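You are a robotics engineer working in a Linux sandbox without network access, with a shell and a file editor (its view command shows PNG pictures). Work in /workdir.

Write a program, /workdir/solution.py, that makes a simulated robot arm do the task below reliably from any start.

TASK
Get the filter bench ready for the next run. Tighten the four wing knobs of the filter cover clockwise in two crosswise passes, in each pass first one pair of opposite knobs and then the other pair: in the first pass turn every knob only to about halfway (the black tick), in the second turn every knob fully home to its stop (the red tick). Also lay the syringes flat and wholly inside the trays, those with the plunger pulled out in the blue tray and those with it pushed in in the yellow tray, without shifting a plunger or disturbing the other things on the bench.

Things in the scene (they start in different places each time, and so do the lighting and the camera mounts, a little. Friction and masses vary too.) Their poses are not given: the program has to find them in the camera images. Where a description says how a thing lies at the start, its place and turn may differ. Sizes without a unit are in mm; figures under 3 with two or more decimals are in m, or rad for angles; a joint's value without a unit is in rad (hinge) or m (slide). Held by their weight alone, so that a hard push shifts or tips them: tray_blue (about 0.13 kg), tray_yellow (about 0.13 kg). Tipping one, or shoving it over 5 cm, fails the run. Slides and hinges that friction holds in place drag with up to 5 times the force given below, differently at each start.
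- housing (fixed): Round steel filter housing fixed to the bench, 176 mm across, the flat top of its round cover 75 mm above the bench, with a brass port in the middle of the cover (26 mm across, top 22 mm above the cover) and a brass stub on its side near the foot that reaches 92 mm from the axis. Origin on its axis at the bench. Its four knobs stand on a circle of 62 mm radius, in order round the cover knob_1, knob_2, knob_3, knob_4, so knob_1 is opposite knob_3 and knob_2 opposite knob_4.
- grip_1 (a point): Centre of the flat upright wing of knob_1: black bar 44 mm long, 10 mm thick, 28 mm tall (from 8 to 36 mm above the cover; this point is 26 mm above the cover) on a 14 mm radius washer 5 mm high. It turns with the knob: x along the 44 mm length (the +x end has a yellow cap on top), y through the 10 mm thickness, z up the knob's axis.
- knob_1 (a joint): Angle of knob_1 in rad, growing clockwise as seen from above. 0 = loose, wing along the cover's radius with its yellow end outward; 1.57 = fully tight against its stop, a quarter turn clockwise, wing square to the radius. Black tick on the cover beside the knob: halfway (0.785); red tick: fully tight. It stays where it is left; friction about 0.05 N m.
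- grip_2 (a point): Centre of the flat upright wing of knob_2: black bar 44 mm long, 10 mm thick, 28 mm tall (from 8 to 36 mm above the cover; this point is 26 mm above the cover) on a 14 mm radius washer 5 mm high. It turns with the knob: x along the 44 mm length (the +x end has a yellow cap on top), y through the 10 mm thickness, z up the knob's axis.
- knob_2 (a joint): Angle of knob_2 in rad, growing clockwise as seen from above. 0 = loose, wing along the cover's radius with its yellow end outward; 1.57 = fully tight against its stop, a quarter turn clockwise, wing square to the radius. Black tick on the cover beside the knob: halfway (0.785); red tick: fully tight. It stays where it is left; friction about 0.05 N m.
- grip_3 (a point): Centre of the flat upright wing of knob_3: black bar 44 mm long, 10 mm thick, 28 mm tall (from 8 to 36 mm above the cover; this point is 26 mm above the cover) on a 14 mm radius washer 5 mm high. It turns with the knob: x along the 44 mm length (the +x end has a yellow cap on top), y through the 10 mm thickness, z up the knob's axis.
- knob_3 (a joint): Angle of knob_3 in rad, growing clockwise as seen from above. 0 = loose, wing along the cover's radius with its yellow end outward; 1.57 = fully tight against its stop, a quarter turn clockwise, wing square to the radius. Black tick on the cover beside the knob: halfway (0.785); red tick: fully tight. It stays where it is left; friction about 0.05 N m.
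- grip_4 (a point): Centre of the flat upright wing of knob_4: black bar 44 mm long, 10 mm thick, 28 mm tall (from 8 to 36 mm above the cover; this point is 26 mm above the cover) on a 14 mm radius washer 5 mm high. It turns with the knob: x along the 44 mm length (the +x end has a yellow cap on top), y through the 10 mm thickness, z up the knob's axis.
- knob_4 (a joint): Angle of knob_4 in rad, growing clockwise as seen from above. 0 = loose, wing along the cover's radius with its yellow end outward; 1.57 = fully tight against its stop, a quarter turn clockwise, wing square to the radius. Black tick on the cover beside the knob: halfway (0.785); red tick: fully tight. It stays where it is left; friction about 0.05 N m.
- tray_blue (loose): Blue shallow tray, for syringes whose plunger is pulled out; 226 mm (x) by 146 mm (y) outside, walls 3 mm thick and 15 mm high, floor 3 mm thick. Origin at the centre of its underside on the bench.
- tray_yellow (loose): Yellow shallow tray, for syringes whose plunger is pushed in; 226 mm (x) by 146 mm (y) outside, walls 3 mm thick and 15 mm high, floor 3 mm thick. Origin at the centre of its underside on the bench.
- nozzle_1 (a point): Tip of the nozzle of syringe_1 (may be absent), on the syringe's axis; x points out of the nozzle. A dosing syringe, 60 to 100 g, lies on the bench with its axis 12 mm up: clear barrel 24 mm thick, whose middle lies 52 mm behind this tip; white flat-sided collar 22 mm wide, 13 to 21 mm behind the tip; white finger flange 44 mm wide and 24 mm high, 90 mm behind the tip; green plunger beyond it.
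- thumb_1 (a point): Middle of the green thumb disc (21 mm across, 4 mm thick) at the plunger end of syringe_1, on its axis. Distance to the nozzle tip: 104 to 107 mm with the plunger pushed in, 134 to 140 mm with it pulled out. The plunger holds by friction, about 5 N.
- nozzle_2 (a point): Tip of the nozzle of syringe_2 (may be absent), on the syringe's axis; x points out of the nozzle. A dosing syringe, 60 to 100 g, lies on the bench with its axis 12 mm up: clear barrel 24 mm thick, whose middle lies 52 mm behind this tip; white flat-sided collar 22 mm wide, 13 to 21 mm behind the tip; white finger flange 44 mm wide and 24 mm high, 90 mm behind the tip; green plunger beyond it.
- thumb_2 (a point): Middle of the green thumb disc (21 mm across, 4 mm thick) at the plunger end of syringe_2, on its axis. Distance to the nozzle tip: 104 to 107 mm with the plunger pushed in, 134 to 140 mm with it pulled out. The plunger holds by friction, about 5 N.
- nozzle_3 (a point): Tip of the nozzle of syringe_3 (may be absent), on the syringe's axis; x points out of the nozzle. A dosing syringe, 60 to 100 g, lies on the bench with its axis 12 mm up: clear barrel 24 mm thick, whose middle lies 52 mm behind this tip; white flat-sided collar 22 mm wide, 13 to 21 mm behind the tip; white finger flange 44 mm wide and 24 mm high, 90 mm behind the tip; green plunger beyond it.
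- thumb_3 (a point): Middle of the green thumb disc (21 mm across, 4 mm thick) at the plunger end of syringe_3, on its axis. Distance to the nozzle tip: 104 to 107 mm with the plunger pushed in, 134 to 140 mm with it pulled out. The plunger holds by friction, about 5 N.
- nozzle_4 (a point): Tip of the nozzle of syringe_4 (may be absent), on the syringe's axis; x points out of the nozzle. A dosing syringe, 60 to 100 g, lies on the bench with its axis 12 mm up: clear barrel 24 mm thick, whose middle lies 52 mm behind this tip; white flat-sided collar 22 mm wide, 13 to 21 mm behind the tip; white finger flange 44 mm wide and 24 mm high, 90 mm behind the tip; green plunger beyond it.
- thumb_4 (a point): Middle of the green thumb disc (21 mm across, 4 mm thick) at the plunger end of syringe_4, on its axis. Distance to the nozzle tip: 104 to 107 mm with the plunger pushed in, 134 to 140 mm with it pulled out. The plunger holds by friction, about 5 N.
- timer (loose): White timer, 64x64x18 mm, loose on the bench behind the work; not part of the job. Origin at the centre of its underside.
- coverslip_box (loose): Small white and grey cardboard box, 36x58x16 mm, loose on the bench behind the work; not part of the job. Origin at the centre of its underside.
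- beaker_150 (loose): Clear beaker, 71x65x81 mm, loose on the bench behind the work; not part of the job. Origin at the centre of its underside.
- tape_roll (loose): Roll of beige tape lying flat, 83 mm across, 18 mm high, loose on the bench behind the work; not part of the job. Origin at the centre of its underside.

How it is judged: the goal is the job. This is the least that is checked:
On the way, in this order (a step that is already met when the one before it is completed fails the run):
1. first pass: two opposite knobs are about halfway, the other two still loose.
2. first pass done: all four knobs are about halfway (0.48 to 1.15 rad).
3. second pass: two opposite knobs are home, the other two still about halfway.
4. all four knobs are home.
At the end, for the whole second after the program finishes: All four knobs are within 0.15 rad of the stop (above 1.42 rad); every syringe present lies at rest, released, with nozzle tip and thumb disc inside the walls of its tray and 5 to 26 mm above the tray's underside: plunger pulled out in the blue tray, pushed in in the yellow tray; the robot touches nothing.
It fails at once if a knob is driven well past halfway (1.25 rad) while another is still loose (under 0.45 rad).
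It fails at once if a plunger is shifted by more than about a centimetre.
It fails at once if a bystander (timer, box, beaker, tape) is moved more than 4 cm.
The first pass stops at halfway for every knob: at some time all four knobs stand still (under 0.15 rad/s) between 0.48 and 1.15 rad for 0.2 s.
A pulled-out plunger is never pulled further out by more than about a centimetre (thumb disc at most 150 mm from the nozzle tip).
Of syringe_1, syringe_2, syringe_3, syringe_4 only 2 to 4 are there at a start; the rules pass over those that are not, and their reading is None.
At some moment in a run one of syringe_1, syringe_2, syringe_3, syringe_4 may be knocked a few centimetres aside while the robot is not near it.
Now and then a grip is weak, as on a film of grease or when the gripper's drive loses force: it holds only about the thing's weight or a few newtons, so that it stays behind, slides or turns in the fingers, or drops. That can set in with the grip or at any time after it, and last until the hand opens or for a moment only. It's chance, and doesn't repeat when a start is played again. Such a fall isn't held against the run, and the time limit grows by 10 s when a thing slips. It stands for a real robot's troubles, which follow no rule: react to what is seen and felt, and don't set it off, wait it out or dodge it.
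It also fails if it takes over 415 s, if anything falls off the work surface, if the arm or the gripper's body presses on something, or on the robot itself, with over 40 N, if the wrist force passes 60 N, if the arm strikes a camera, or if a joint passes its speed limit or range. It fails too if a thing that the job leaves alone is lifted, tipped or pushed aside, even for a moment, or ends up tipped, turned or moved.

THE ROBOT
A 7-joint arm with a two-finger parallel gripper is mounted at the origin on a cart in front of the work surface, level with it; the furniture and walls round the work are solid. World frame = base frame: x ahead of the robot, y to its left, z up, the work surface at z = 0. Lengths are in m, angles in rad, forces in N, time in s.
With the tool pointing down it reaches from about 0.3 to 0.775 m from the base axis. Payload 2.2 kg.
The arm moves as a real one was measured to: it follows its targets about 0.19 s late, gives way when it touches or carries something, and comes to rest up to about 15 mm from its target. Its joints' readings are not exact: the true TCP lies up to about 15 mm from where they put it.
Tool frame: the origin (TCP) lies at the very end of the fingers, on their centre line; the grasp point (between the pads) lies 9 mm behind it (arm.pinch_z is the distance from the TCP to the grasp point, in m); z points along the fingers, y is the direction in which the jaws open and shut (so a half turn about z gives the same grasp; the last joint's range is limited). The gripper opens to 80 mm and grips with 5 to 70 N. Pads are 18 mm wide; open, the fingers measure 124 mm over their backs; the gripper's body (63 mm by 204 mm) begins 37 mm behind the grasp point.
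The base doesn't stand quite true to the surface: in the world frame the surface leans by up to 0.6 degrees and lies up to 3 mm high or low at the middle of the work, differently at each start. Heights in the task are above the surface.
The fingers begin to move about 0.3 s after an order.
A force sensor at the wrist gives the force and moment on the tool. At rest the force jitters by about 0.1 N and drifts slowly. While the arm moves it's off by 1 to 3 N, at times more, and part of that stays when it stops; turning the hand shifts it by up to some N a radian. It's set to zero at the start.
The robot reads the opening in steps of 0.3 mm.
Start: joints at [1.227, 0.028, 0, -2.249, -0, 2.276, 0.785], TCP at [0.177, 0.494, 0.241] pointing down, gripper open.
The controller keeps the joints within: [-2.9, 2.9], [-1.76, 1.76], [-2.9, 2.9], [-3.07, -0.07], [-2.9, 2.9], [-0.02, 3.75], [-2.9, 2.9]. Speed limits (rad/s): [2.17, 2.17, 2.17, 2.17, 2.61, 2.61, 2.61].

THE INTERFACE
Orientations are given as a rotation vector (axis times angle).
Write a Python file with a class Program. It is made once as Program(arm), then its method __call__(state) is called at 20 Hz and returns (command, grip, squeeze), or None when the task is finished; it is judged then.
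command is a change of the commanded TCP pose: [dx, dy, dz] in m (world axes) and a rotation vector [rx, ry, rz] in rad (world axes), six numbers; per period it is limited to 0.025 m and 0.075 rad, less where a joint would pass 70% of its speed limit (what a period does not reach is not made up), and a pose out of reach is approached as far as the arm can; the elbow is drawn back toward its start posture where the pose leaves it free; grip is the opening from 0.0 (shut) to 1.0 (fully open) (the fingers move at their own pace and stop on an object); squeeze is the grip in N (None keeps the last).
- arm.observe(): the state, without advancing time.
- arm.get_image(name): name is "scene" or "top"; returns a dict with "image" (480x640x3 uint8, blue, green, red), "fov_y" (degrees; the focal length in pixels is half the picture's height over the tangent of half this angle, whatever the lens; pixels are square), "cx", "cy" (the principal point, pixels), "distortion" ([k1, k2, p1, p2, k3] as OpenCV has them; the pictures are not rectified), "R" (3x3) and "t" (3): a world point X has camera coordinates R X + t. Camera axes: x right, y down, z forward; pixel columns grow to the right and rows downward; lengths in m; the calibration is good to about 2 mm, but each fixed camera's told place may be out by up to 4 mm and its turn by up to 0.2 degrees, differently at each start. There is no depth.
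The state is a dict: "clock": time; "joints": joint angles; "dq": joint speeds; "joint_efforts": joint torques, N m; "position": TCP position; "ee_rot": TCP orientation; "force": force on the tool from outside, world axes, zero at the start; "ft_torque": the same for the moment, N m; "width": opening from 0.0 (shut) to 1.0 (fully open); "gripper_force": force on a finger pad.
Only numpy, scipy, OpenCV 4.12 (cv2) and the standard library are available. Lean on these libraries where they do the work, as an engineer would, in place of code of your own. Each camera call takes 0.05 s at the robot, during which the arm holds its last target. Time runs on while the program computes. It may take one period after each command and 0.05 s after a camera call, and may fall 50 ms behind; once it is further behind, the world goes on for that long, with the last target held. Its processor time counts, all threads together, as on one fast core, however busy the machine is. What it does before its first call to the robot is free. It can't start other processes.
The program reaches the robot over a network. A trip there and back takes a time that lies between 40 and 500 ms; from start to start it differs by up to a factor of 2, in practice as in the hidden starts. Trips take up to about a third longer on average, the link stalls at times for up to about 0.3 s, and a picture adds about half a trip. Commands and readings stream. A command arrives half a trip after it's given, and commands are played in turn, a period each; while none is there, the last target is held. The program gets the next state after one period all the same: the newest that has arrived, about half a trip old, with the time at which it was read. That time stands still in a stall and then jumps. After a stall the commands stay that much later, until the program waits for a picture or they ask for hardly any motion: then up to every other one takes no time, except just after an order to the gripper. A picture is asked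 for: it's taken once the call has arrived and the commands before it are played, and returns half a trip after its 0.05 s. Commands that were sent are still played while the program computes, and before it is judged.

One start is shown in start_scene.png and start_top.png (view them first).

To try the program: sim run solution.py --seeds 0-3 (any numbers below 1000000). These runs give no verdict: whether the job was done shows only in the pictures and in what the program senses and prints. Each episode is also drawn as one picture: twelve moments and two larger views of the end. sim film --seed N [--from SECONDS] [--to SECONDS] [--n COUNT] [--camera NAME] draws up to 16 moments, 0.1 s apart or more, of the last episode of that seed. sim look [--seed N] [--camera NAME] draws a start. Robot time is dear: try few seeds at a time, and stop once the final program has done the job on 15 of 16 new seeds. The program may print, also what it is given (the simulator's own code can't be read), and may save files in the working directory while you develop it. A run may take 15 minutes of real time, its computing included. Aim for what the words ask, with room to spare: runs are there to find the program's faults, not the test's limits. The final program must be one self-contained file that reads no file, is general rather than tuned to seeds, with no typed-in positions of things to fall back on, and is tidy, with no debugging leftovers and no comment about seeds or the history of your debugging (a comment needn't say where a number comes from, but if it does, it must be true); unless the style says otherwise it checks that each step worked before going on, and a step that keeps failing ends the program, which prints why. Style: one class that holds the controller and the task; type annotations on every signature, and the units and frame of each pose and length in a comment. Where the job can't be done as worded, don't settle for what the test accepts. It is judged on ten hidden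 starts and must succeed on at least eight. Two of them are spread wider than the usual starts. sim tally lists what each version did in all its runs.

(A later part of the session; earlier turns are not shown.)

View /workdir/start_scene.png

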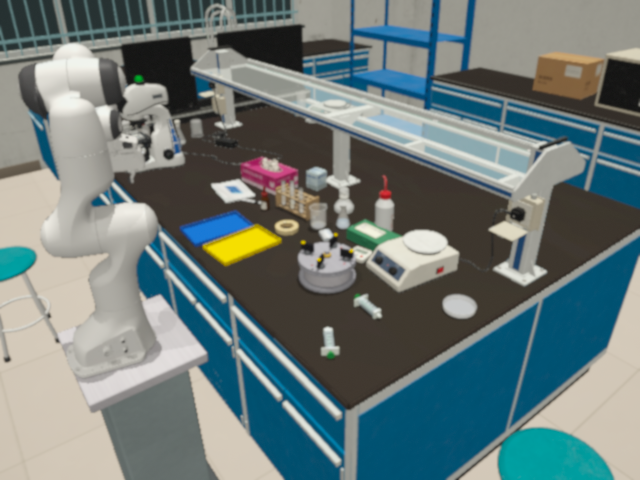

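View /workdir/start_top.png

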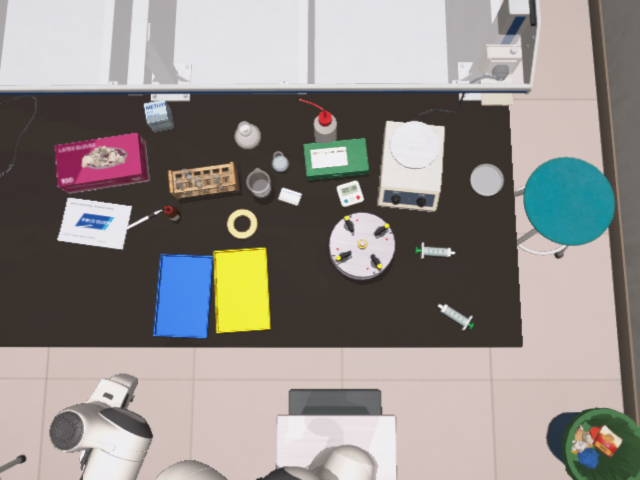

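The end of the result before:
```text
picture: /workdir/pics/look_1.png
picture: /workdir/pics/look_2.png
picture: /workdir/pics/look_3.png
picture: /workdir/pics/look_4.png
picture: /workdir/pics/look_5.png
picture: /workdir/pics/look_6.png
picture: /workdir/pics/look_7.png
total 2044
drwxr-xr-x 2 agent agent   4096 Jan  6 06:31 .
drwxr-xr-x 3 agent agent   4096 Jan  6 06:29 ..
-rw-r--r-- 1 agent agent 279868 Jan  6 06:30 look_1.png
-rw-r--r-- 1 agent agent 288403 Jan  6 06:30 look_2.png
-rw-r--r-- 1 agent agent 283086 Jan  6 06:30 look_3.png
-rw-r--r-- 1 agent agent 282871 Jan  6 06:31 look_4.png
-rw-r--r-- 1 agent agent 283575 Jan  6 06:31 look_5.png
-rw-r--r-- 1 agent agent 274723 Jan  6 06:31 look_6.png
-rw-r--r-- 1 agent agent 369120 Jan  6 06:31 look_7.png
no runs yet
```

```bash
cd /workdir; python3 -c "
import cv2,numpy as np
im=[cv2.imread(f'pics/look_{i}.png') for i in range(1,7)]
print(im[0].shape)
cv2.imwrite('m.png',np.vstack([np.hstack(im[i:i+2]) for i in (0,2,4)]))
"
mkdir -p data
cat > grab.py <<'E'
import numpy as np, pickle, time
class Program:
    def __init__(s,arm):
        s.arm=arm; s.n=0
        print([a for a in dir(arm) if not a.startswith('_')], arm.pinch_z)
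    def __call__(s,st):
        print(st)
        d={}
        for n in ('top','top','top','scene','scene'):
            d.setdefault(n,[]).append(s.arm.get_image(n)); print(s.arm.observe()['clock'])
        for n in d: print({k:v for k,v in d[n][0].items() if k!='image'})
        pickle.dump(d,open('/workdir/data/g%d.pkl'%(int(abs(d['top'][0]['t'][0])*1e6)),'wb'))
        return None
E
sim run grab.py --seeds 0-1; ls data
```

View /workdir/m.png

```text
(480, 640, 3)
seed 0: ran (3.17 s)
  peaks (forces smoothed over 0.04 s; joint_speed as a share of its limit): {'wrist_N': 0.03, 'joint_speed': 0.0}
  printed:
    ['PlanningError', 'get_image', 'observe', 'pinch_z'] 0.0088
    {'clock': 0.0, 'joints': array([ 1.22689668e+00,  2.66312762e-02, -1.25445901e-03, -2.24812901e+00,
           -8.78193258e-08,  2.27646183e+00,  7.85406347e-01]), 'dq': array([-0.00284402, -0.00139133, -0.00250147, -0.00047838,  0.00121436,
            0.00401757,  0.0003972 ]), 'joint_efforts': array([  0.10182768, -28.99750516,   0.20640989,  20.60841423,
             0.46372957,   2.19333901,  -0.05437394]), 'position': array([0.17775799, 0.49438658, 0.24198764]), 'ee_rot': array([-2.56914186e+00, -1.80641445e+00, -2.21599300e-03]), 'force': array([0., 0., 0.]), 'ft_torque': array([-0.00190081, -0.00122952, -0.00285913]), 'gripper_force': 0.0, 'width': 0.9994285714285716}
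    0.25
    0.65
    1.0083
    1.35
    1.7667
    {'fov_y': 43.9298629054599, 'cx': 325.99431567012533, 'cy': 237.44523840128556, 'distortion': array([-0.01966782,  0.        ,  0.        ,  0.        ,  0.        ]), 'R': array([[ 0.0040046 , -0.99998669, -0.00325381],
           [-0.98241578, -0.00332681, -0.18667664],
           [ 0.18666333,  0.00394416, -0.98241602]]), 't': array([0.02380803, 0.63941024, 1.5421822 ])}
    {'fov_y': 49.93427253846414, 'cx': 323.1228979270592, 'cy': 239.14673957113826, 'distortion': array([-0.06285912,  0.        ,  0.        ,  0.        ,  0.        ]), 'R': array([[ 0.81061501, -0.5847712 , -0.03075634],
           [-0.30842422, -0.38171376, -0.87130311],
           [ 0.49777285,  0.71577738, -0.4897805 ]]), 't': array([-0.49278018,  0.2644463 ,  1.38170122])}
seed 1: ran (3.04 s)
  peaks (forces smoothed over 0.04 s; joint_speed as a share of its limit): {'wrist_N': 0.04, 'joint_speed': 0.0}
  printed:
    ['PlanningError', 'get_image', 'observe', 'pinch_z'] 0.0088
    {'clock': 0.0, 'joints': array([ 1.22690082e+00,  2.66411072e-02, -1.26631586e-03, -2.24813131e+00,
            9.40627672e-07,  2.27647521e+00,  7.85398297e-01]), 'dq': array([-2.43288439e-03, -7.38209298e-06,  3.08919509e-03,  1.42453834e-03,
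            1.43084173e-03,  2.62471356e-03,  1.31563762e-03]), 'joint_efforts': array([ -0.06980258, -28.80076859,   0.04370395,  20.70708365,
             0.47672838,   2.21201045,  -0.05480491]), 'position': array([0.1777621 , 0.49438628, 0.24198266]), 'ee_rot': array([-2.56914127e+00, -1.80641340e+00, -2.21720423e-03]), 'force': array([0., 0., 0.]), 'ft_torque': array([ 0.00282141, -0.00645526,  0.00190986]), 'gripper_force': 0.0, 'width': 0.9994285714285716}
    0.2417
    0.6083
    0.9833
    1.3083
    1.65
    {'fov_y': 43.9298629054599, 'cx': 325.99431567012533, 'cy': 237.44523840128556, 'distortion': array([-0.01966782,  0.        ,  0.        ,  0.        ,  0.        ]), 'R': array([[-0.01910126, -0.99981004,  0.00387557],
           [-0.9872125 ,  0.01824672, -0.15836203],
           [ 0.15826124, -0.00685092, -0.98737351]]), 't': array([0.01886594, 0.60906313, 1.55419977])}
    {'fov_y': 49.93427253846414, 'cx': 323.1228979270592, 'cy': 239.14673957113826, 'distortion': array([-0.06285912,  0.        ,  0.        ,  0.        ,  0.        ]), 'R': array([[ 0.81422819, -0.58047438, -0.00905257],
           [-0.29511906, -0.40043308, -0.86750106],
           [ 0.49993719,  0.7090154 , -0.49735296]]), 't': array([-0.51111719,  0.27131262,  1.36088046])}
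2 run
g18865.pkl
g23808.pkl
```

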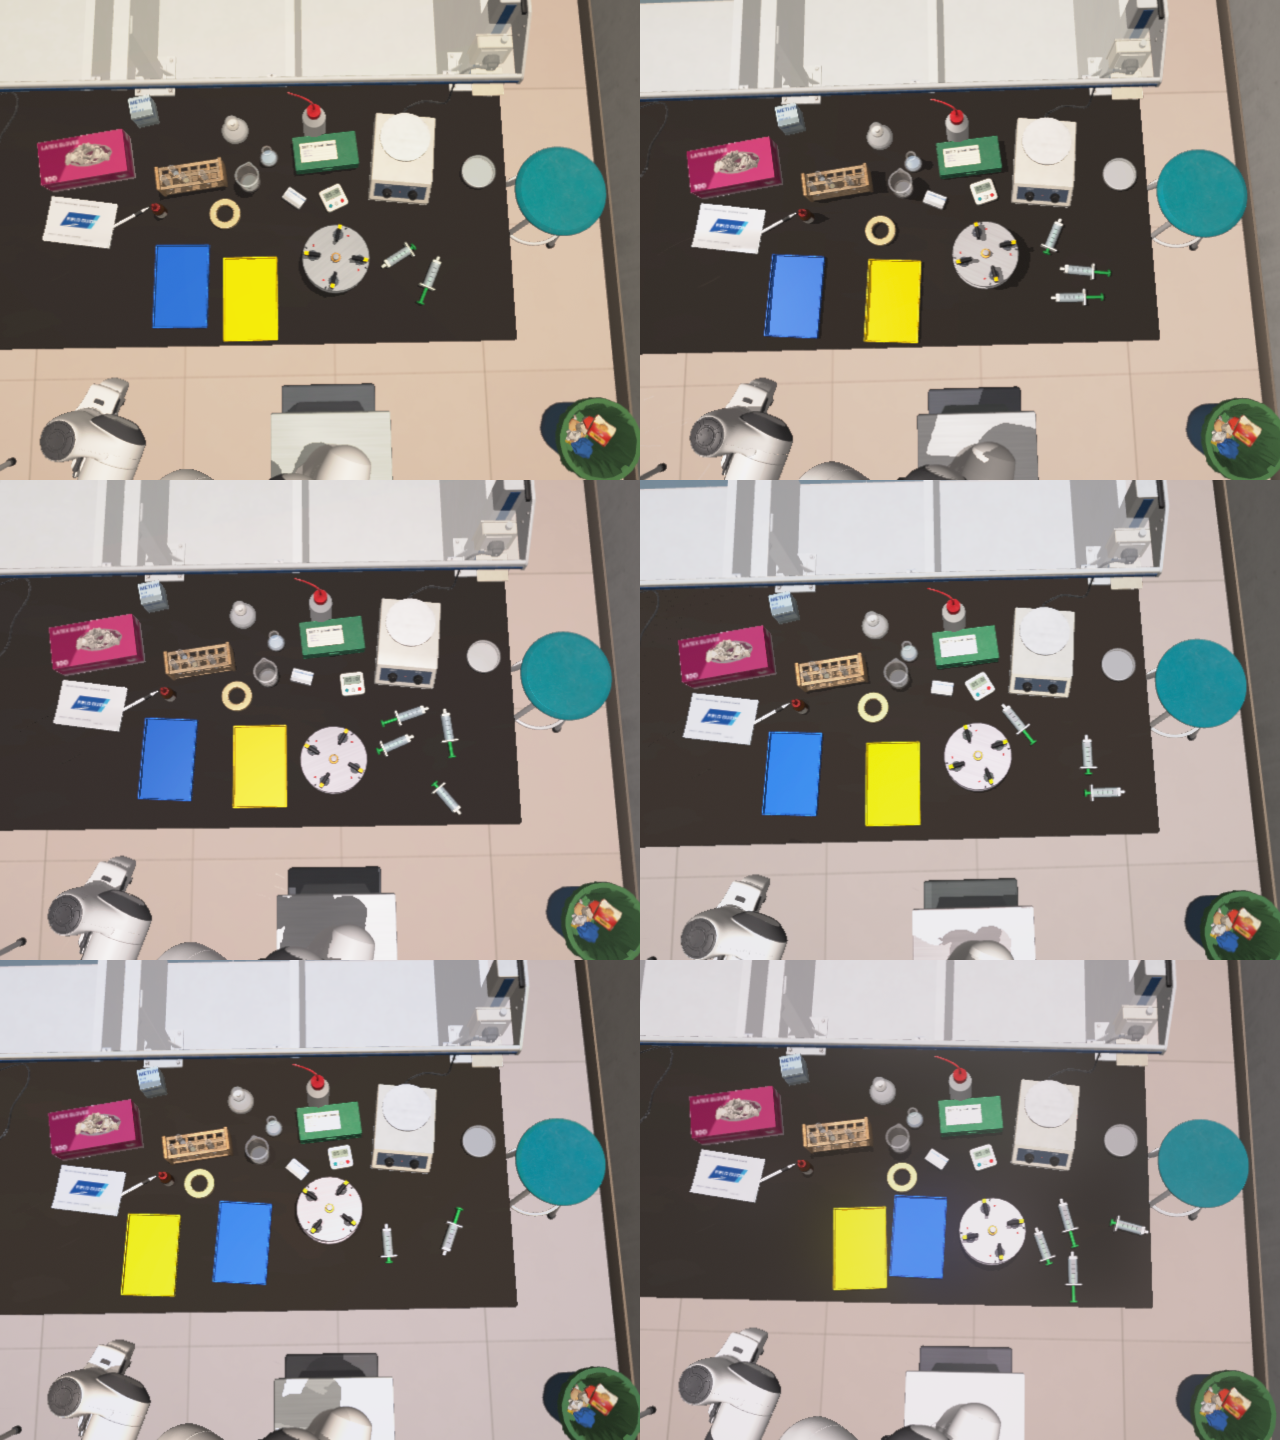

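```bash
cd /workdir; cat > z.py <<'E'
import cv2,numpy as np,pickle
d=pickle.load(open('data/g23808.pkl','rb'))
a=d['top'][0]['image'];b=d['top'][1]['image']
print(np.std(a.astype(float)-b)/1.414)
t=cv2.resize(a[180:350,300:520],None,fx=6,fy=6,interpolation=cv2.INTER_CUBIC)
cv2.imwrite('m.png',t)
a=d['scene'][0]['image']
cv2.imwrite('m2.png',cv2.resize(a[200:380,240:440],None,fx=6,fy=6,interpolation=cv2.INTER_CUBIC))
for n in d:
  c=d[n][0]; print(-c['R'].T@c['t'])
E
python3 z.py
```

View /workdir/m.png

View /workdir/m2.png

```text
0.3936711571313334
[0.34020249 0.01985229 1.63450493]
[-0.20675669 -1.17621133  0.89198709]
```

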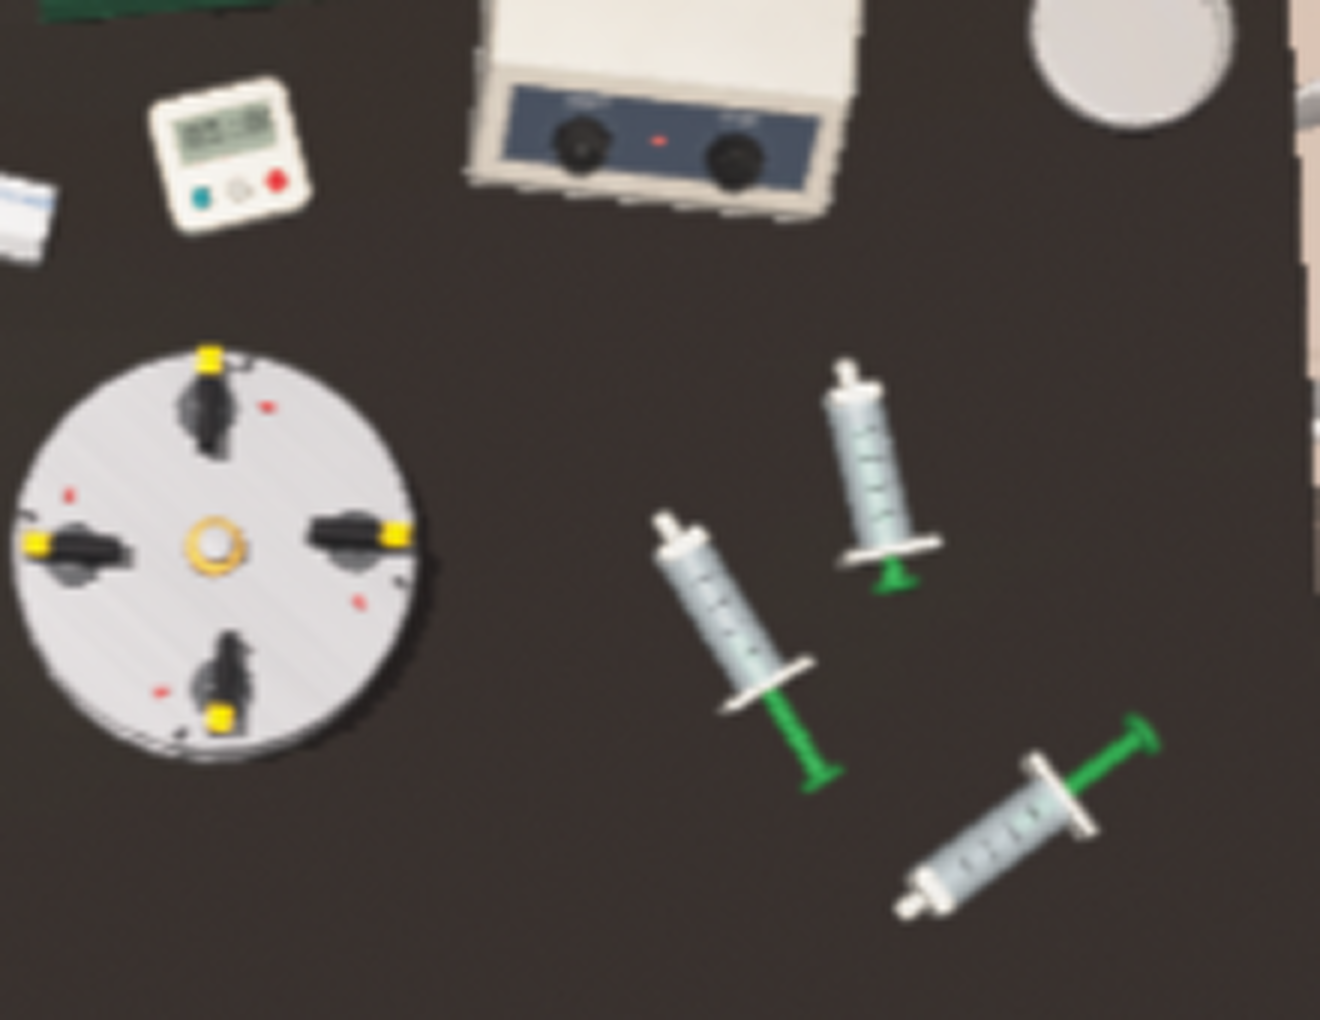

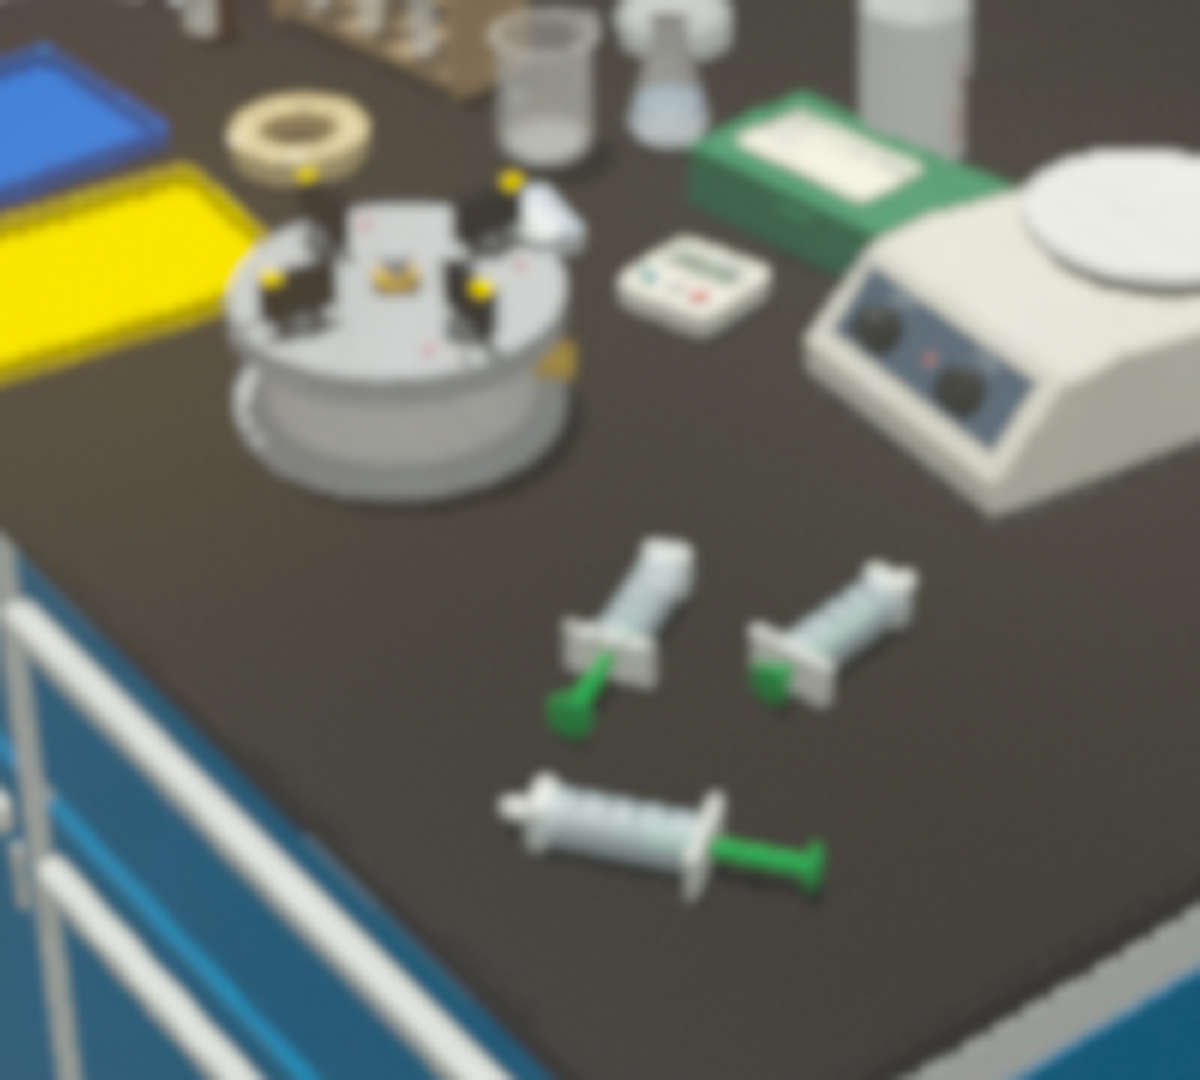

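```bash
cd /workdir; mkdir -p looks; for s in $(seq 100 159); do p=$(sim look --seed $s --camera top | awk '{print $2}'); mv $p looks/$s.png; done; python3 -c "
import cv2,numpy as np
for k in range(2):
  im=[cv2.putText(cv2.imread(f'looks/{i}.png')[160:370,260:540].copy(),str(i),(5,200),0,.5,(0,0,255)) for i in range(100+30*k,130+30*k)]
  cv2.imwrite(f'm{k}.png',np.vstack([np.hstack(im[i:i+5]) for i in range(0,30,5)]))
"
```

View /workdir/m0.png

View /workdir/m1.png

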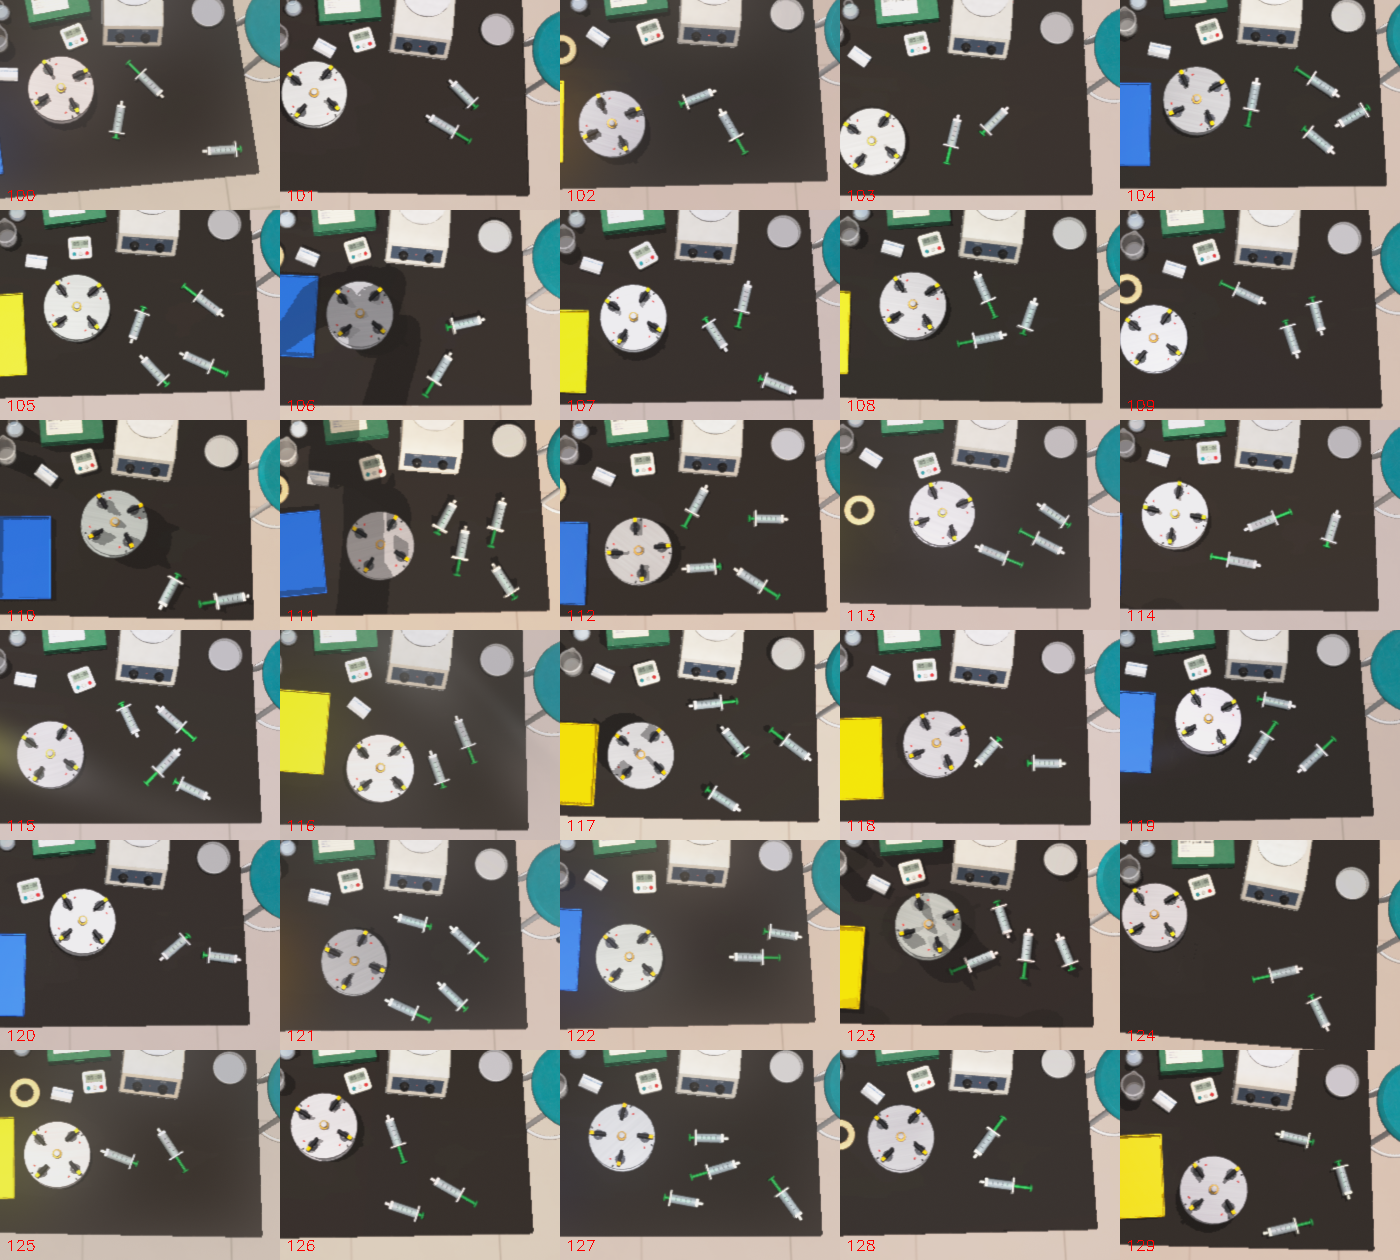

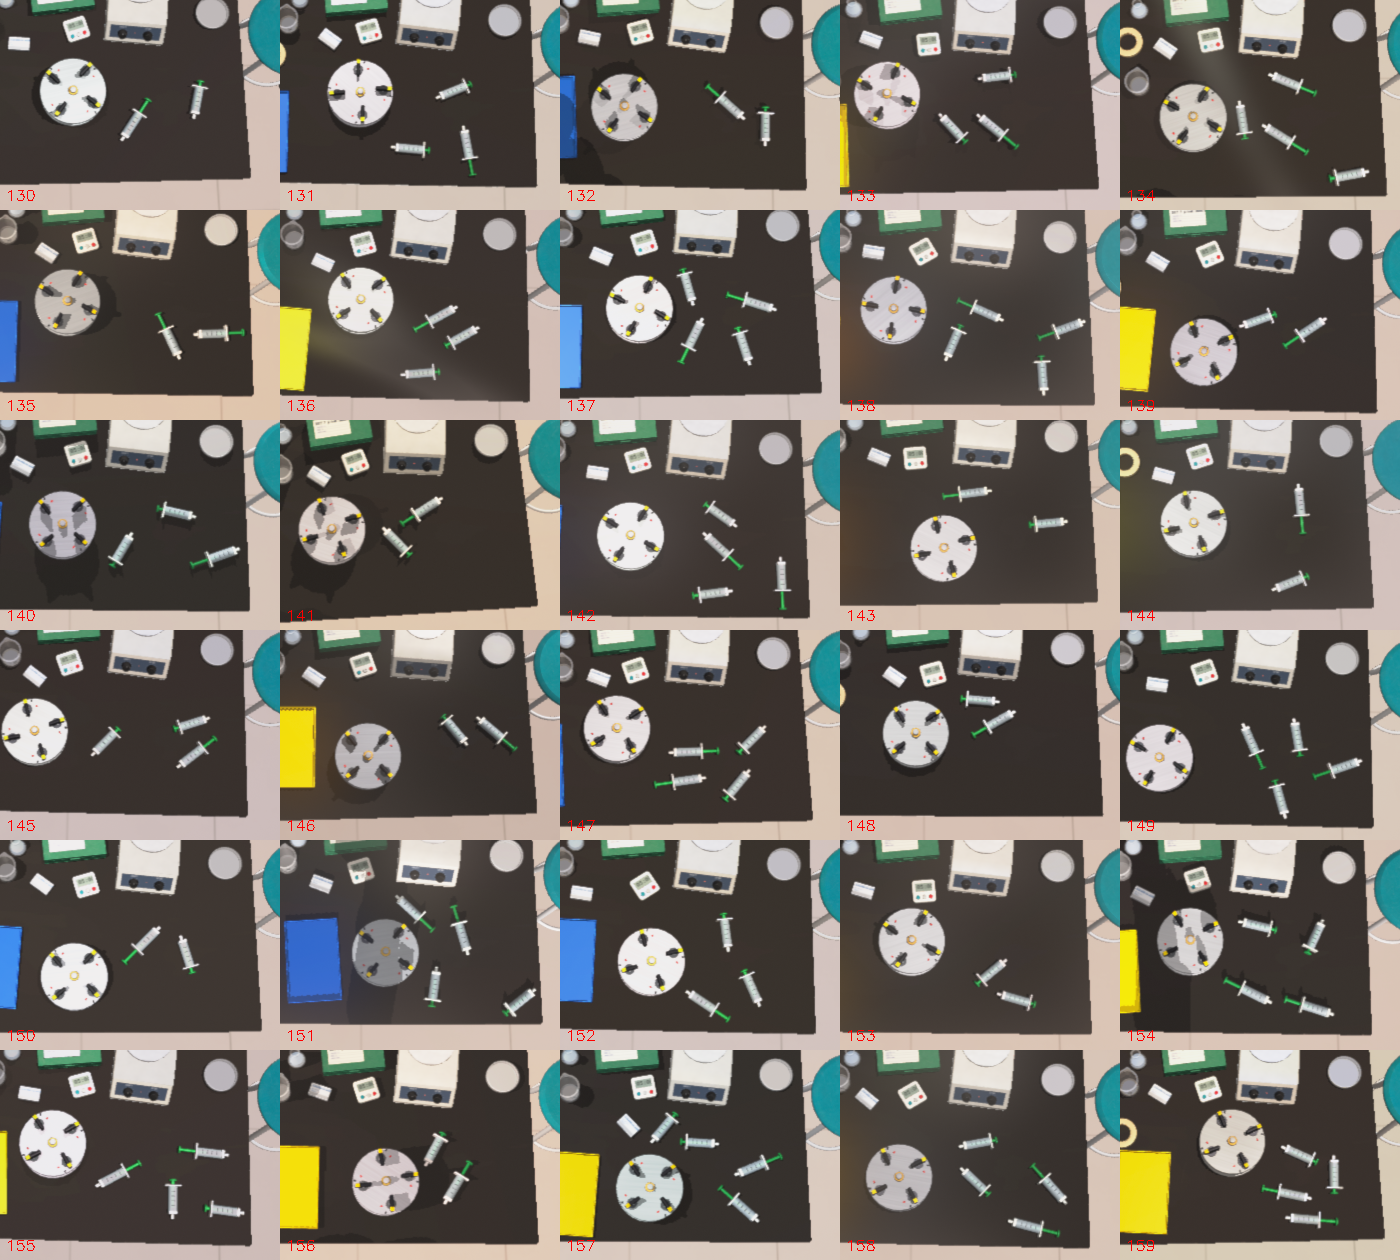

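```bash
cd /workdir; cat > grab.py <<'E'
import numpy as np, pickle, glob
class Program:
    def __init__(s,arm): s.arm=arm
    def __call__(s,st):
        d={n:s.arm.get_image(n) for n in ('top','scene')}
        f='/workdir/data/c%d.pkl'%(int(abs(d['top']['t'][1])*1e6)); print(f)
        pickle.dump(d,open(f,'wb'))
E
for s in 4 6 100 104 106 111 116 119 123 124 134 137 148 151 157; do f=$(sim run grab.py --seeds $s | grep -o '/workdir/data/.*pkl'); mv $f data/s$s.pkl; done; ls data; ls pics
```

```text
g18865.pkl
g23808.pkl
s100.pkl
s104.pkl
s106.pkl
s111.pkl
s116.pkl
s119.pkl
s123.pkl
s124.pkl
s134.pkl
s137.pkl
s148.pkl
s151.pkl
s157.pkl
s4.pkl
s6.pkl
look_1.png
look_2.png
look_3.png
look_4.png
look_5.png
look_6.png
look_7.png
```

```bash
cd /workdir; cat > p.py <<'E'
import cv2,numpy as np,pickle,glob
def ortho(cam,z,x0,y0,nx,ny,res):
    f=240/np.tan(np.radians(cam['fov_y'])/2);K=np.array([[f,0,cam['cx']],[0,f,cam['cy']],[0,0,1]])
    R,t=cam['R'],cam['t']
    H=np.c_[R[:,0]*res,R[:,1]*res,R@[x0,y0,z]+t]
    mx,my=cv2.initUndistortRectifyMap(K,cam['distortion'],np.linalg.inv(H),np.eye(3),(nx,ny),cv2.CV_32FC1)
    return cv2.remap(cam['image'],mx,my,cv2.INTER_CUBIC)
out=[]
for f in sorted(glob.glob('data/s*.pkl')):
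    c=pickle.load(open(f,'rb'))['top']
    o=ortho(c,.075,.2,-.3,250,300,.002)
    g=cv2.GaussianBlur(np.log(o.min(2).astype(np.float32)+10),(0,0),1)
    r=np.hypot(*np.mgrid[-50:51,-50:51])*2
    k=((r>78)&(r<87))*1.;k/=k.sum();k2=((r>91)&(r<100))*1.;k-=k2/k2.sum()
    s=cv2.filter2D(g,-1,k);i,j=np.unravel_index(s.argmax(),s.shape)
    s2=s.copy();cv2.circle(s2,(int(j),int(i)),25,0,-1)
    x,y=.2+j*.002,-.3+i*.002;print(f,x,y,s.max(),s2.max())
    out.append(ortho(c,.075,x-.11,y-.11,367,367,.0006))
cv2.imwrite('m.png',np.vstack([np.hstack(out[i:i+4]) for i in (0,4,8)]))
c=pickle.load(open('data/s151.pkl','rb'))['top']
cv2.imwrite('m2.png',ortho(c,0,.1,-.7,600,1000,.0015))
E
python3 p.py
```

View /workdir/m.png

View /workdir/m2.png

```text
data/s100.pkl 0.6000000000000001 0.006000000000000005 0.8908768 0.35048848
data/s104.pkl 0.552 -0.0040000000000000036 1.1512015 0.493171
data/s106.pkl 0.562 -0.045999999999999985 0.9870245 0.29299194
data/s111.pkl 0.508 -0.06 0.99751604 0.50459117
data/s116.pkl 0.47800000000000004 -0.09999999999999998 1.0508283 0.25339174
data/s119.pkl 0.5980000000000001 -0.057999999999999996 1.2535828 0.26638937
data/s123.pkl 0.5940000000000001 -0.045999999999999985 1.0613303 0.32311687
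data/s124.pkl 0.652 0.11400000000000005 0.7830515 0.29205537
data/s134.pkl 0.536 0.0020000000000000018 1.0361097 0.26394856
data/s137.pkl 0.554 -0.013999999999999957 1.2534543 0.31098732
data/s148.pkl 0.548 -0.0020000000000000018 1.2014683 0.2874493
data/s151.pkl 0.514 -0.07799999999999999 0.77581644 0.32259265
data/s157.pkl 0.468 -0.06999999999999998 1.2115159 0.33247244
data/s4.pkl 0.538 -0.021999999999999964 1.1742262 0.5114633
data/s6.pkl 0.528 -0.06599999999999998 0.9454603 0.21077742
```

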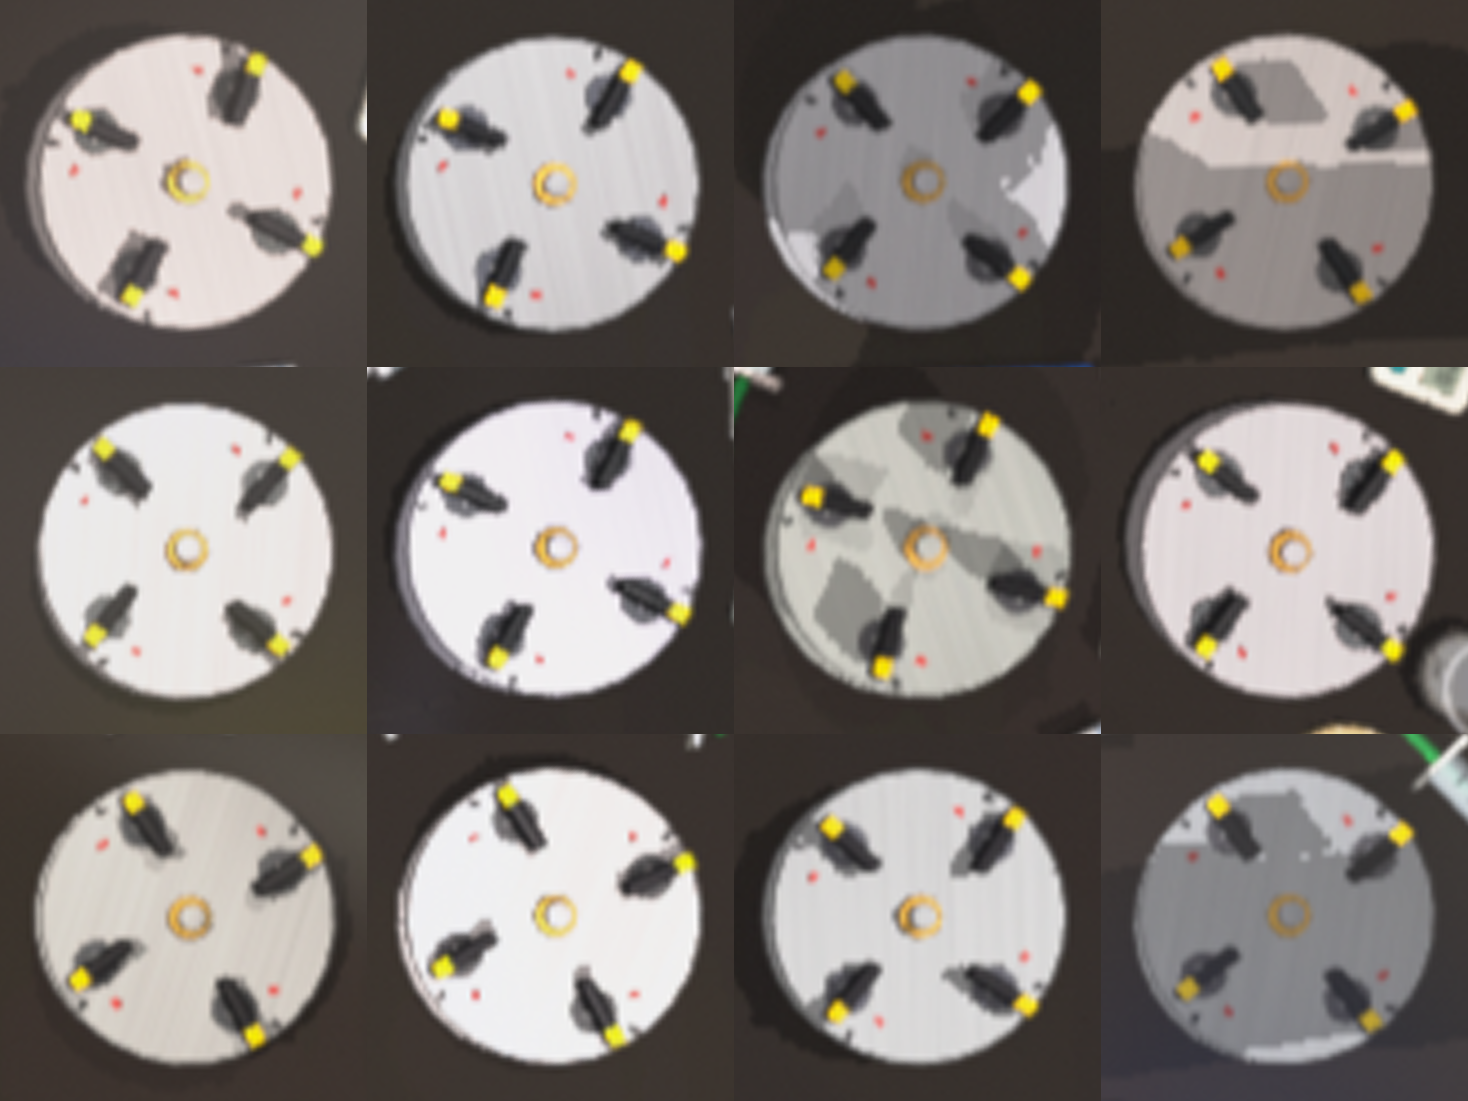

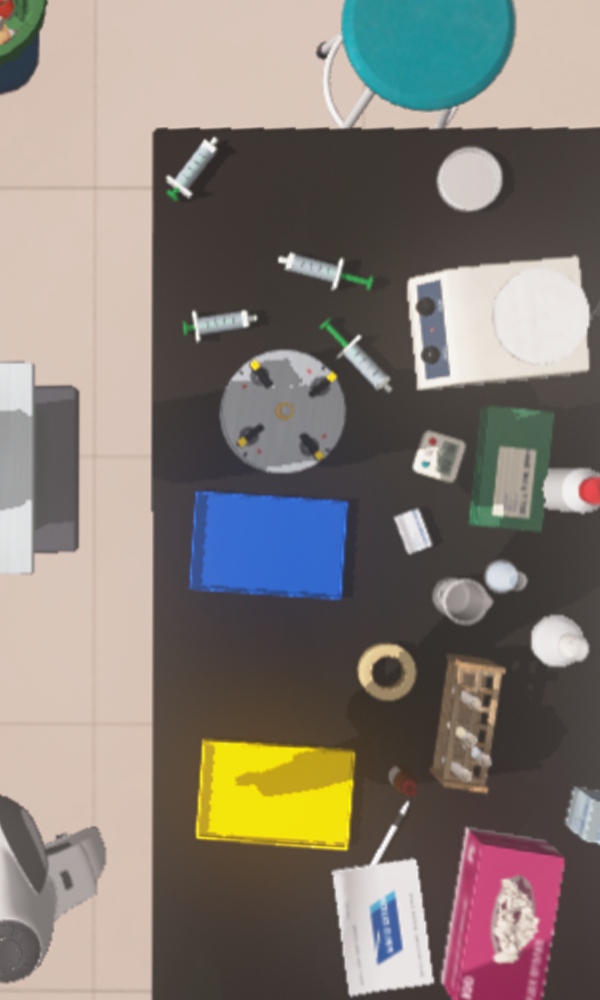

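```bash
cd /workdir; cat > exp.py <<'E'
import numpy as np, pickle
from scipy.spatial.transform import Rotation as Rot
def rot(p): return Rot.from_euler('ZXY',[p[3],np.pi,p[4]])
class Program:
    def __init__(s,arm): s.arm=arm; s.g=s.run(); s.log=[]; s.grip=1.; s.sq=20.; s.tag=''; s.ims=[]
    def __call__(s,st):
        s.st=st
        r=next(s.g,None)
        s.log.append((s.tag,s.cmd.copy(),st))
        if r is None: pickle.dump((s.log,s.ims),open('/workdir/data/exp.pkl','wb'))
        return r
    def meas(s):
        e=Rot.from_rotvec(s.st['ee_rot']).as_matrix(); return np.r_[s.st['position'],np.arctan2(e[1,0],e[0,0]),np.arcsin(e[2,0])]
    def step(s,p):
        d=np.r_[p[:3]-s.cmd[:3],(rot(p)*rot(s.cmd).inv()).as_rotvec()]; s.cmd=p.copy(); yield d,s.grip,s.sq
    def wait(s,t):
        for _ in range(int(t*20)): yield from s.step(s.cmd)
    def go(s,p,T):
        p=np.array(p,float);a=s.cmd.copy()
        f=lambda q:np.r_[np.hypot(q[0],q[1]),np.arctan2(q[1],q[0]),q[2:]]
        a,b=f(a),f(p);n=int(T*20)
        for i in range(1,n+1):
            u=.5-.5*np.cos(np.pi*i/n);q=a+(b-a)*u
            yield from s.step(np.r_[q[0]*np.cos(q[1]),q[0]*np.sin(q[1]),q[2:]])
    def rep(s,t): print(t,round(s.st['clock'],2),'err',np.round((s.meas()-s.cmd)*1e3,1),'pos',np.round(s.meas()*1e3,1),'F',np.round(s.st['force'],1),np.round(s.st['ft_torque'],2),'w',round(s.st['width']*80,1),round(s.st['gripper_force'],1))
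    def run(s):
        s.cmd=s.meas()
        H=np.array([.554,-.014]); yaw=.44+np.pi/4
        yield from s.go([*H,.16,yaw,0],2.5)
        for i in range(4): yield from s.wait(.5); s.rep('hover')
        for d in ([.002,0,0],[.002,0,0],[-.004,0,0],[0,.002,0],[0,.002,0],[0,-.004,0]):
            yield from s.go(s.cmd+np.r_[d,0,0],.2); yield from s.wait(.9); s.rep(str(d))
        s.ims.append(s.arm.get_image('scene'))
        yield from s.go([*H,.105,yaw,0],1); yield from s.wait(1); s.rep('low')
        f0=s.st['force'].copy(); s.tag='down'
        while s.st['force'][2]-f0[2]<5 and s.cmd[2]>.04:
            yield from s.step(s.cmd-[0,0,.0006,0,0])
        s.rep('touch'); yield from s.wait(1); s.rep('touch')
        for i in range(2): yield from s.go(s.cmd+[0,0,.003,0,0],.2); yield from s.wait(.9); s.rep('up')
        s.ims.append(s.arm.get_image('scene'))
        yield from s.go(s.cmd+[0,0,.008,0,0],.4); yield from s.wait(.9); s.rep('up')
        s.tag='grip'; s.grip=0
        for i in range(4): yield from s.wait(.6); s.rep('grip')
        y=np.array([np.sin(yaw),-np.cos(yaw),0,0,0])
        for d in (.003,.003,-.006,-.003,-.003,.006):
            yield from s.go(s.cmd+y*d,.2); yield from s.wait(.9); s.rep('side %g'%d)
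        s.grip=1; yield from s.wait(1.5); s.rep('open')
        yield from s.go([*H,.16,yaw,0],1)
        for P in ([.42,-.4,.13,0,0],[.62,-.3,.13,1,0],[.5,.45,.13,1.5,0]):
            yield from s.go(P,2.5); yield from s.wait(1); s.rep('far')
            s.grip=.4
            yield from s.go(s.cmd-[0,0,.07,0,0],1); yield from s.wait(1); s.rep('far down')
            s.ims.append(s.arm.get_image('scene'))
            yield from s.go(s.cmd+[0,0,.07,0,0],1)
E
sim run exp.py --seeds 137; ls pics
```

```text
seed 137: ran (53.36 s)
  peaks (forces smoothed over 0.04 s; joint_speed as a share of its limit): {'wrist_N': 39.91, 'joint_speed': 0.33}
  printed:
    hover 2.9 err [ -6.   -2.1   3.2  -8.4 -17.7] pos [ 548.   -16.1  163.2 1217.   -17.7] F [ 0.1 -0.8  0.2] [-0.1  0.  -0. ] w 80.0 0.0
    hover 3.41 err [-4.9  0.6  1.9 -2.8 -5.9] pos [ 549.1  -13.4  161.9 1222.6   -5.9] F [ 0.3  0.1 -0.1] [-0.03  0.01 -0.  ] w 80.0 0.0
    hover 3.92 err [-4.4  1.2  1.1 -4.6  3.9] pos [ 549.6  -12.8  161.1 1220.8    3.9] F [-0.   0.3  0. ] [-0.05  0.01 -0.01] w 80.0 0.0
    hover 4.42 err [-4.1  1.   0.5  1.8  5.6] pos [ 549.9  -13.   160.5 1227.2    5.6] F [-0.2  0.3  0.2] [-0.05  0.01 -0.01] w 80.0 0.0
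    [0.002, 0, 0] 5.52 err [-4.2  0.7  1.1  9.7  7.4] pos [ 551.8  -13.3  161.1 1235.1    7.4] F [0.1 0.2 0. ] [-0.05  0.01  0.  ] w 80.0 0.0
    [0.002, 0, 0] 6.62 err [-4.6  0.7  2.1  9.7  8. ] pos [ 553.4  -13.3  162.1 1235.1    8. ] F [-0.1  0.3 -0.2] [-0.06  0.01 -0.01] w 80.0 0.0
    [-0.004, 0, 0] 7.7 err [-0.7  0.5  1.8  9.5  7.1] pos [ 553.3  -13.5  161.8 1234.9    7.1] F [ 0.1  0.2 -0.1] [-0.05  0.01 -0.01] w 80.0 0.0
    [0, 0.002, 0] 8.81 err [-0.7  0.6  1.7  9.6  6.9] pos [ 553.3  -11.4  161.7 1235.     6.9] F [-0.1  0.1  0. ] [-0.06  0.02  0.  ] w 80.0 0.0
    [0, 0.002, 0] 9.88 err [-0.7  0.6  1.6  9.6  6.7] pos [ 553.3   -9.4  161.6 1235.     6.7] F [0.1 0.1 0.1] [-0.04  0.01  0.01] w 80.0 0.0
    [0, -0.004, 0] 11.01 err [-0.8  0.4  1.6  4.1  5.8] pos [ 553.2  -13.6  161.6 1229.5    5.8] F [0.  0.2 0.2] [-0.05  0.01 -0.01] w 80.0 0.0
    low 13.35 err [-0.2  0.   7.8  4.5  3. ] pos [ 553.8  -14.   112.8 1229.9    3. ] F [-1.6  0.1  5.5] [0.02 0.53 0.01] w 80.0 3.0
    touch 14.64 err [-0.2  0.  23.2  4.6  3.8] pos [ 553.8  -14.   112.6 1230.     3.8] F [-3.6  0.1 11. ] [0.1  1.11 0.02] w 80.0 5.8
    touch 15.65 err [-0.2  0.  23.1  4.6  4.1] pos [ 553.8  -14.   112.5 1230.     4.1] F [-4.   0.2 13.7] [0.15 1.37 0.02] w 80.0 7.2
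    up 16.75 err [-0.2  0.  20.1  4.8  4.2] pos [ 553.8  -14.   112.5 1230.2    4.2] F [-4.   0.2 13.7] [ 0.14  1.37 -0.  ] w 80.0 7.2
    up 17.85 err [-0.2  0.  17.1  4.9  4.3] pos [ 553.8  -14.   112.5 1230.3    4.3] F [-4.   0.  13.4] [0.13 1.36 0.01] w 80.0 7.1
    up 19.41 err [-0.1  0.   9.3  5.1  4.3] pos [ 553.9  -14.   112.7 1230.5    4.3] F [-3.5  0.1  9.1] [ 0.08  1.14 -0.02] w 80.0 5.1
    grip 20.11 err [-0.1  0.1  9.3  5.2  4.4] pos [ 553.9  -13.9  112.7 1230.6    4.4] F [-3.5  0.1  8.9] [ 0.09  1.13 -0.01] w 80.0 5.1
    grip 20.71 err [-11.4   6.3   9.4  10.8   3.1] pos [ 542.6   -7.7  112.8 1236.2    3.1] F [-10.2   3.5  11.3] [0.72 2.45 0.  ] w 24.9 5.4
    grip 21.3 err [-5.8  1.5  3.3  4.4  4.9] pos [ 548.2  -12.5  106.7 1229.8    4.9] F [ 0.4  0.3 -0.2] [-0.06  0.01 -0.01] w 0.5 0.0
    grip 21.9 err [-4.6  1.4  2.6  4.3  4.9] pos [ 549.4  -12.6  106.  1229.7    4.9] F [0.2 0.2 0.2] [-0.05  0.02 -0.01] w 0.5 0.0
    side 0.003 22.98 err [-4.5  2.   2.9  3.9  5.9] pos [ 552.4  -13.   106.3 1229.3    5.9] F [0.3 0.2 0. ] [-0.05  0.02 -0.01] w 0.5 0.0
    side 0.003 24.08 err [-4.1  2.1  2.7  2.5  6.6] pos [ 555.5  -14.   106.1 1227.9    6.6] F [0.2 0.1 0. ] [-0.04  0.03 -0.  ] w 0.5 0.0
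    side -0.006 25.18 err [1.5 0.  2.7 3.  6.3] pos [ 555.5  -14.   106.1 1228.4    6.3] F [0.1 0.1 0. ] [-0.04  0.02 -0.  ] w 0.5 0.0
    side -0.003 26.31 err [ 2.2 -1.   1.1  3.2  4.8] pos [ 553.4  -14.   104.5 1228.5    4.8] F [0.6 0.4 0.1] [-0.05  0.02 -0.01] w 0.5 0.0
    side -0.003 27.41 err [ 2.8 -1.8 -0.6  3.5  3.4] pos [ 551.1  -13.7  102.8 1228.9    3.4] F [0.2 0.2 0.2] [-0.04  0.01 -0.  ] w 0.5 0.0
    side 0.006 28.5 err [-2.8  0.3 -0.5  3.5  3.5] pos [ 551.2  -13.7  102.9 1228.9    3.5] F [0.1 0.4 0.3] [-0.05  0.01  0.  ] w 0.5 0.0
    open 30.01 err [12.7 -5.4  1.5 -0.3 12.2] pos [ 566.7  -19.4  104.9 1225.1   12.2] F [ 4.  -1.7  0.3] [-0.67 -1.2  -0.12] w 52.5 19.7
    far 34.48 err [-1.6  2.8  1.4 15.7  3.5] pos [ 418.4 -397.2  131.4   15.7    3.5] F [ 0.4 -0.8  0. ] [0.02 0.04 0.  ] w 80.0 0.0
    far down 36.51 err [-2.4  3.8  2.5 10.7 -4.3] pos [ 417.6 -396.2   62.5   10.7   -4.3] F [-0.  -0.4 -0. ] [-0.01  0.02  0.01] w 31.9 0.0
    far 41.55 err [-1.4  0.9  1.3 -8.   1.2] pos [ 618.6 -299.1  131.3  992.     1.2] F [-0.   0.1 -0. ] [-0.02  0.06 -0.  ] w 31.9 0.0
    far down 43.55 err [ -5.    1.4   2.9  -4.  -11.2] pos [ 615.  -298.6   62.9  996.   -11.2] F [ 0.4 -0.1 -0.2] [-0.02  0.02 -0.  ] w 31.9 0.0
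    far 48.43 err [ 6.6  0.3 -3.5  9.2 -2.2] pos [ 506.6  450.3  126.5 1509.2   -2.2] F [-0.2  0.3  0.1] [-0.02 -0.01 -0.01] w 31.9 0.0
    far down 50.44 err [ -0.9  -6.4   1.   -5.3 -16.4] pos [ 499.1  443.6   61.  1494.7  -16.4] F [ 0.2  0.1 -0.2] [-0.   -0.01 -0.01] w 31.9 0.0
seed 137 drawn, picture: /workdir/pics/film_18_137.png
1 run
film_18_137.png
look_1.png
look_2.png
look_3.png
look_4.png
look_5.png
look_6.png
look_7.png
```

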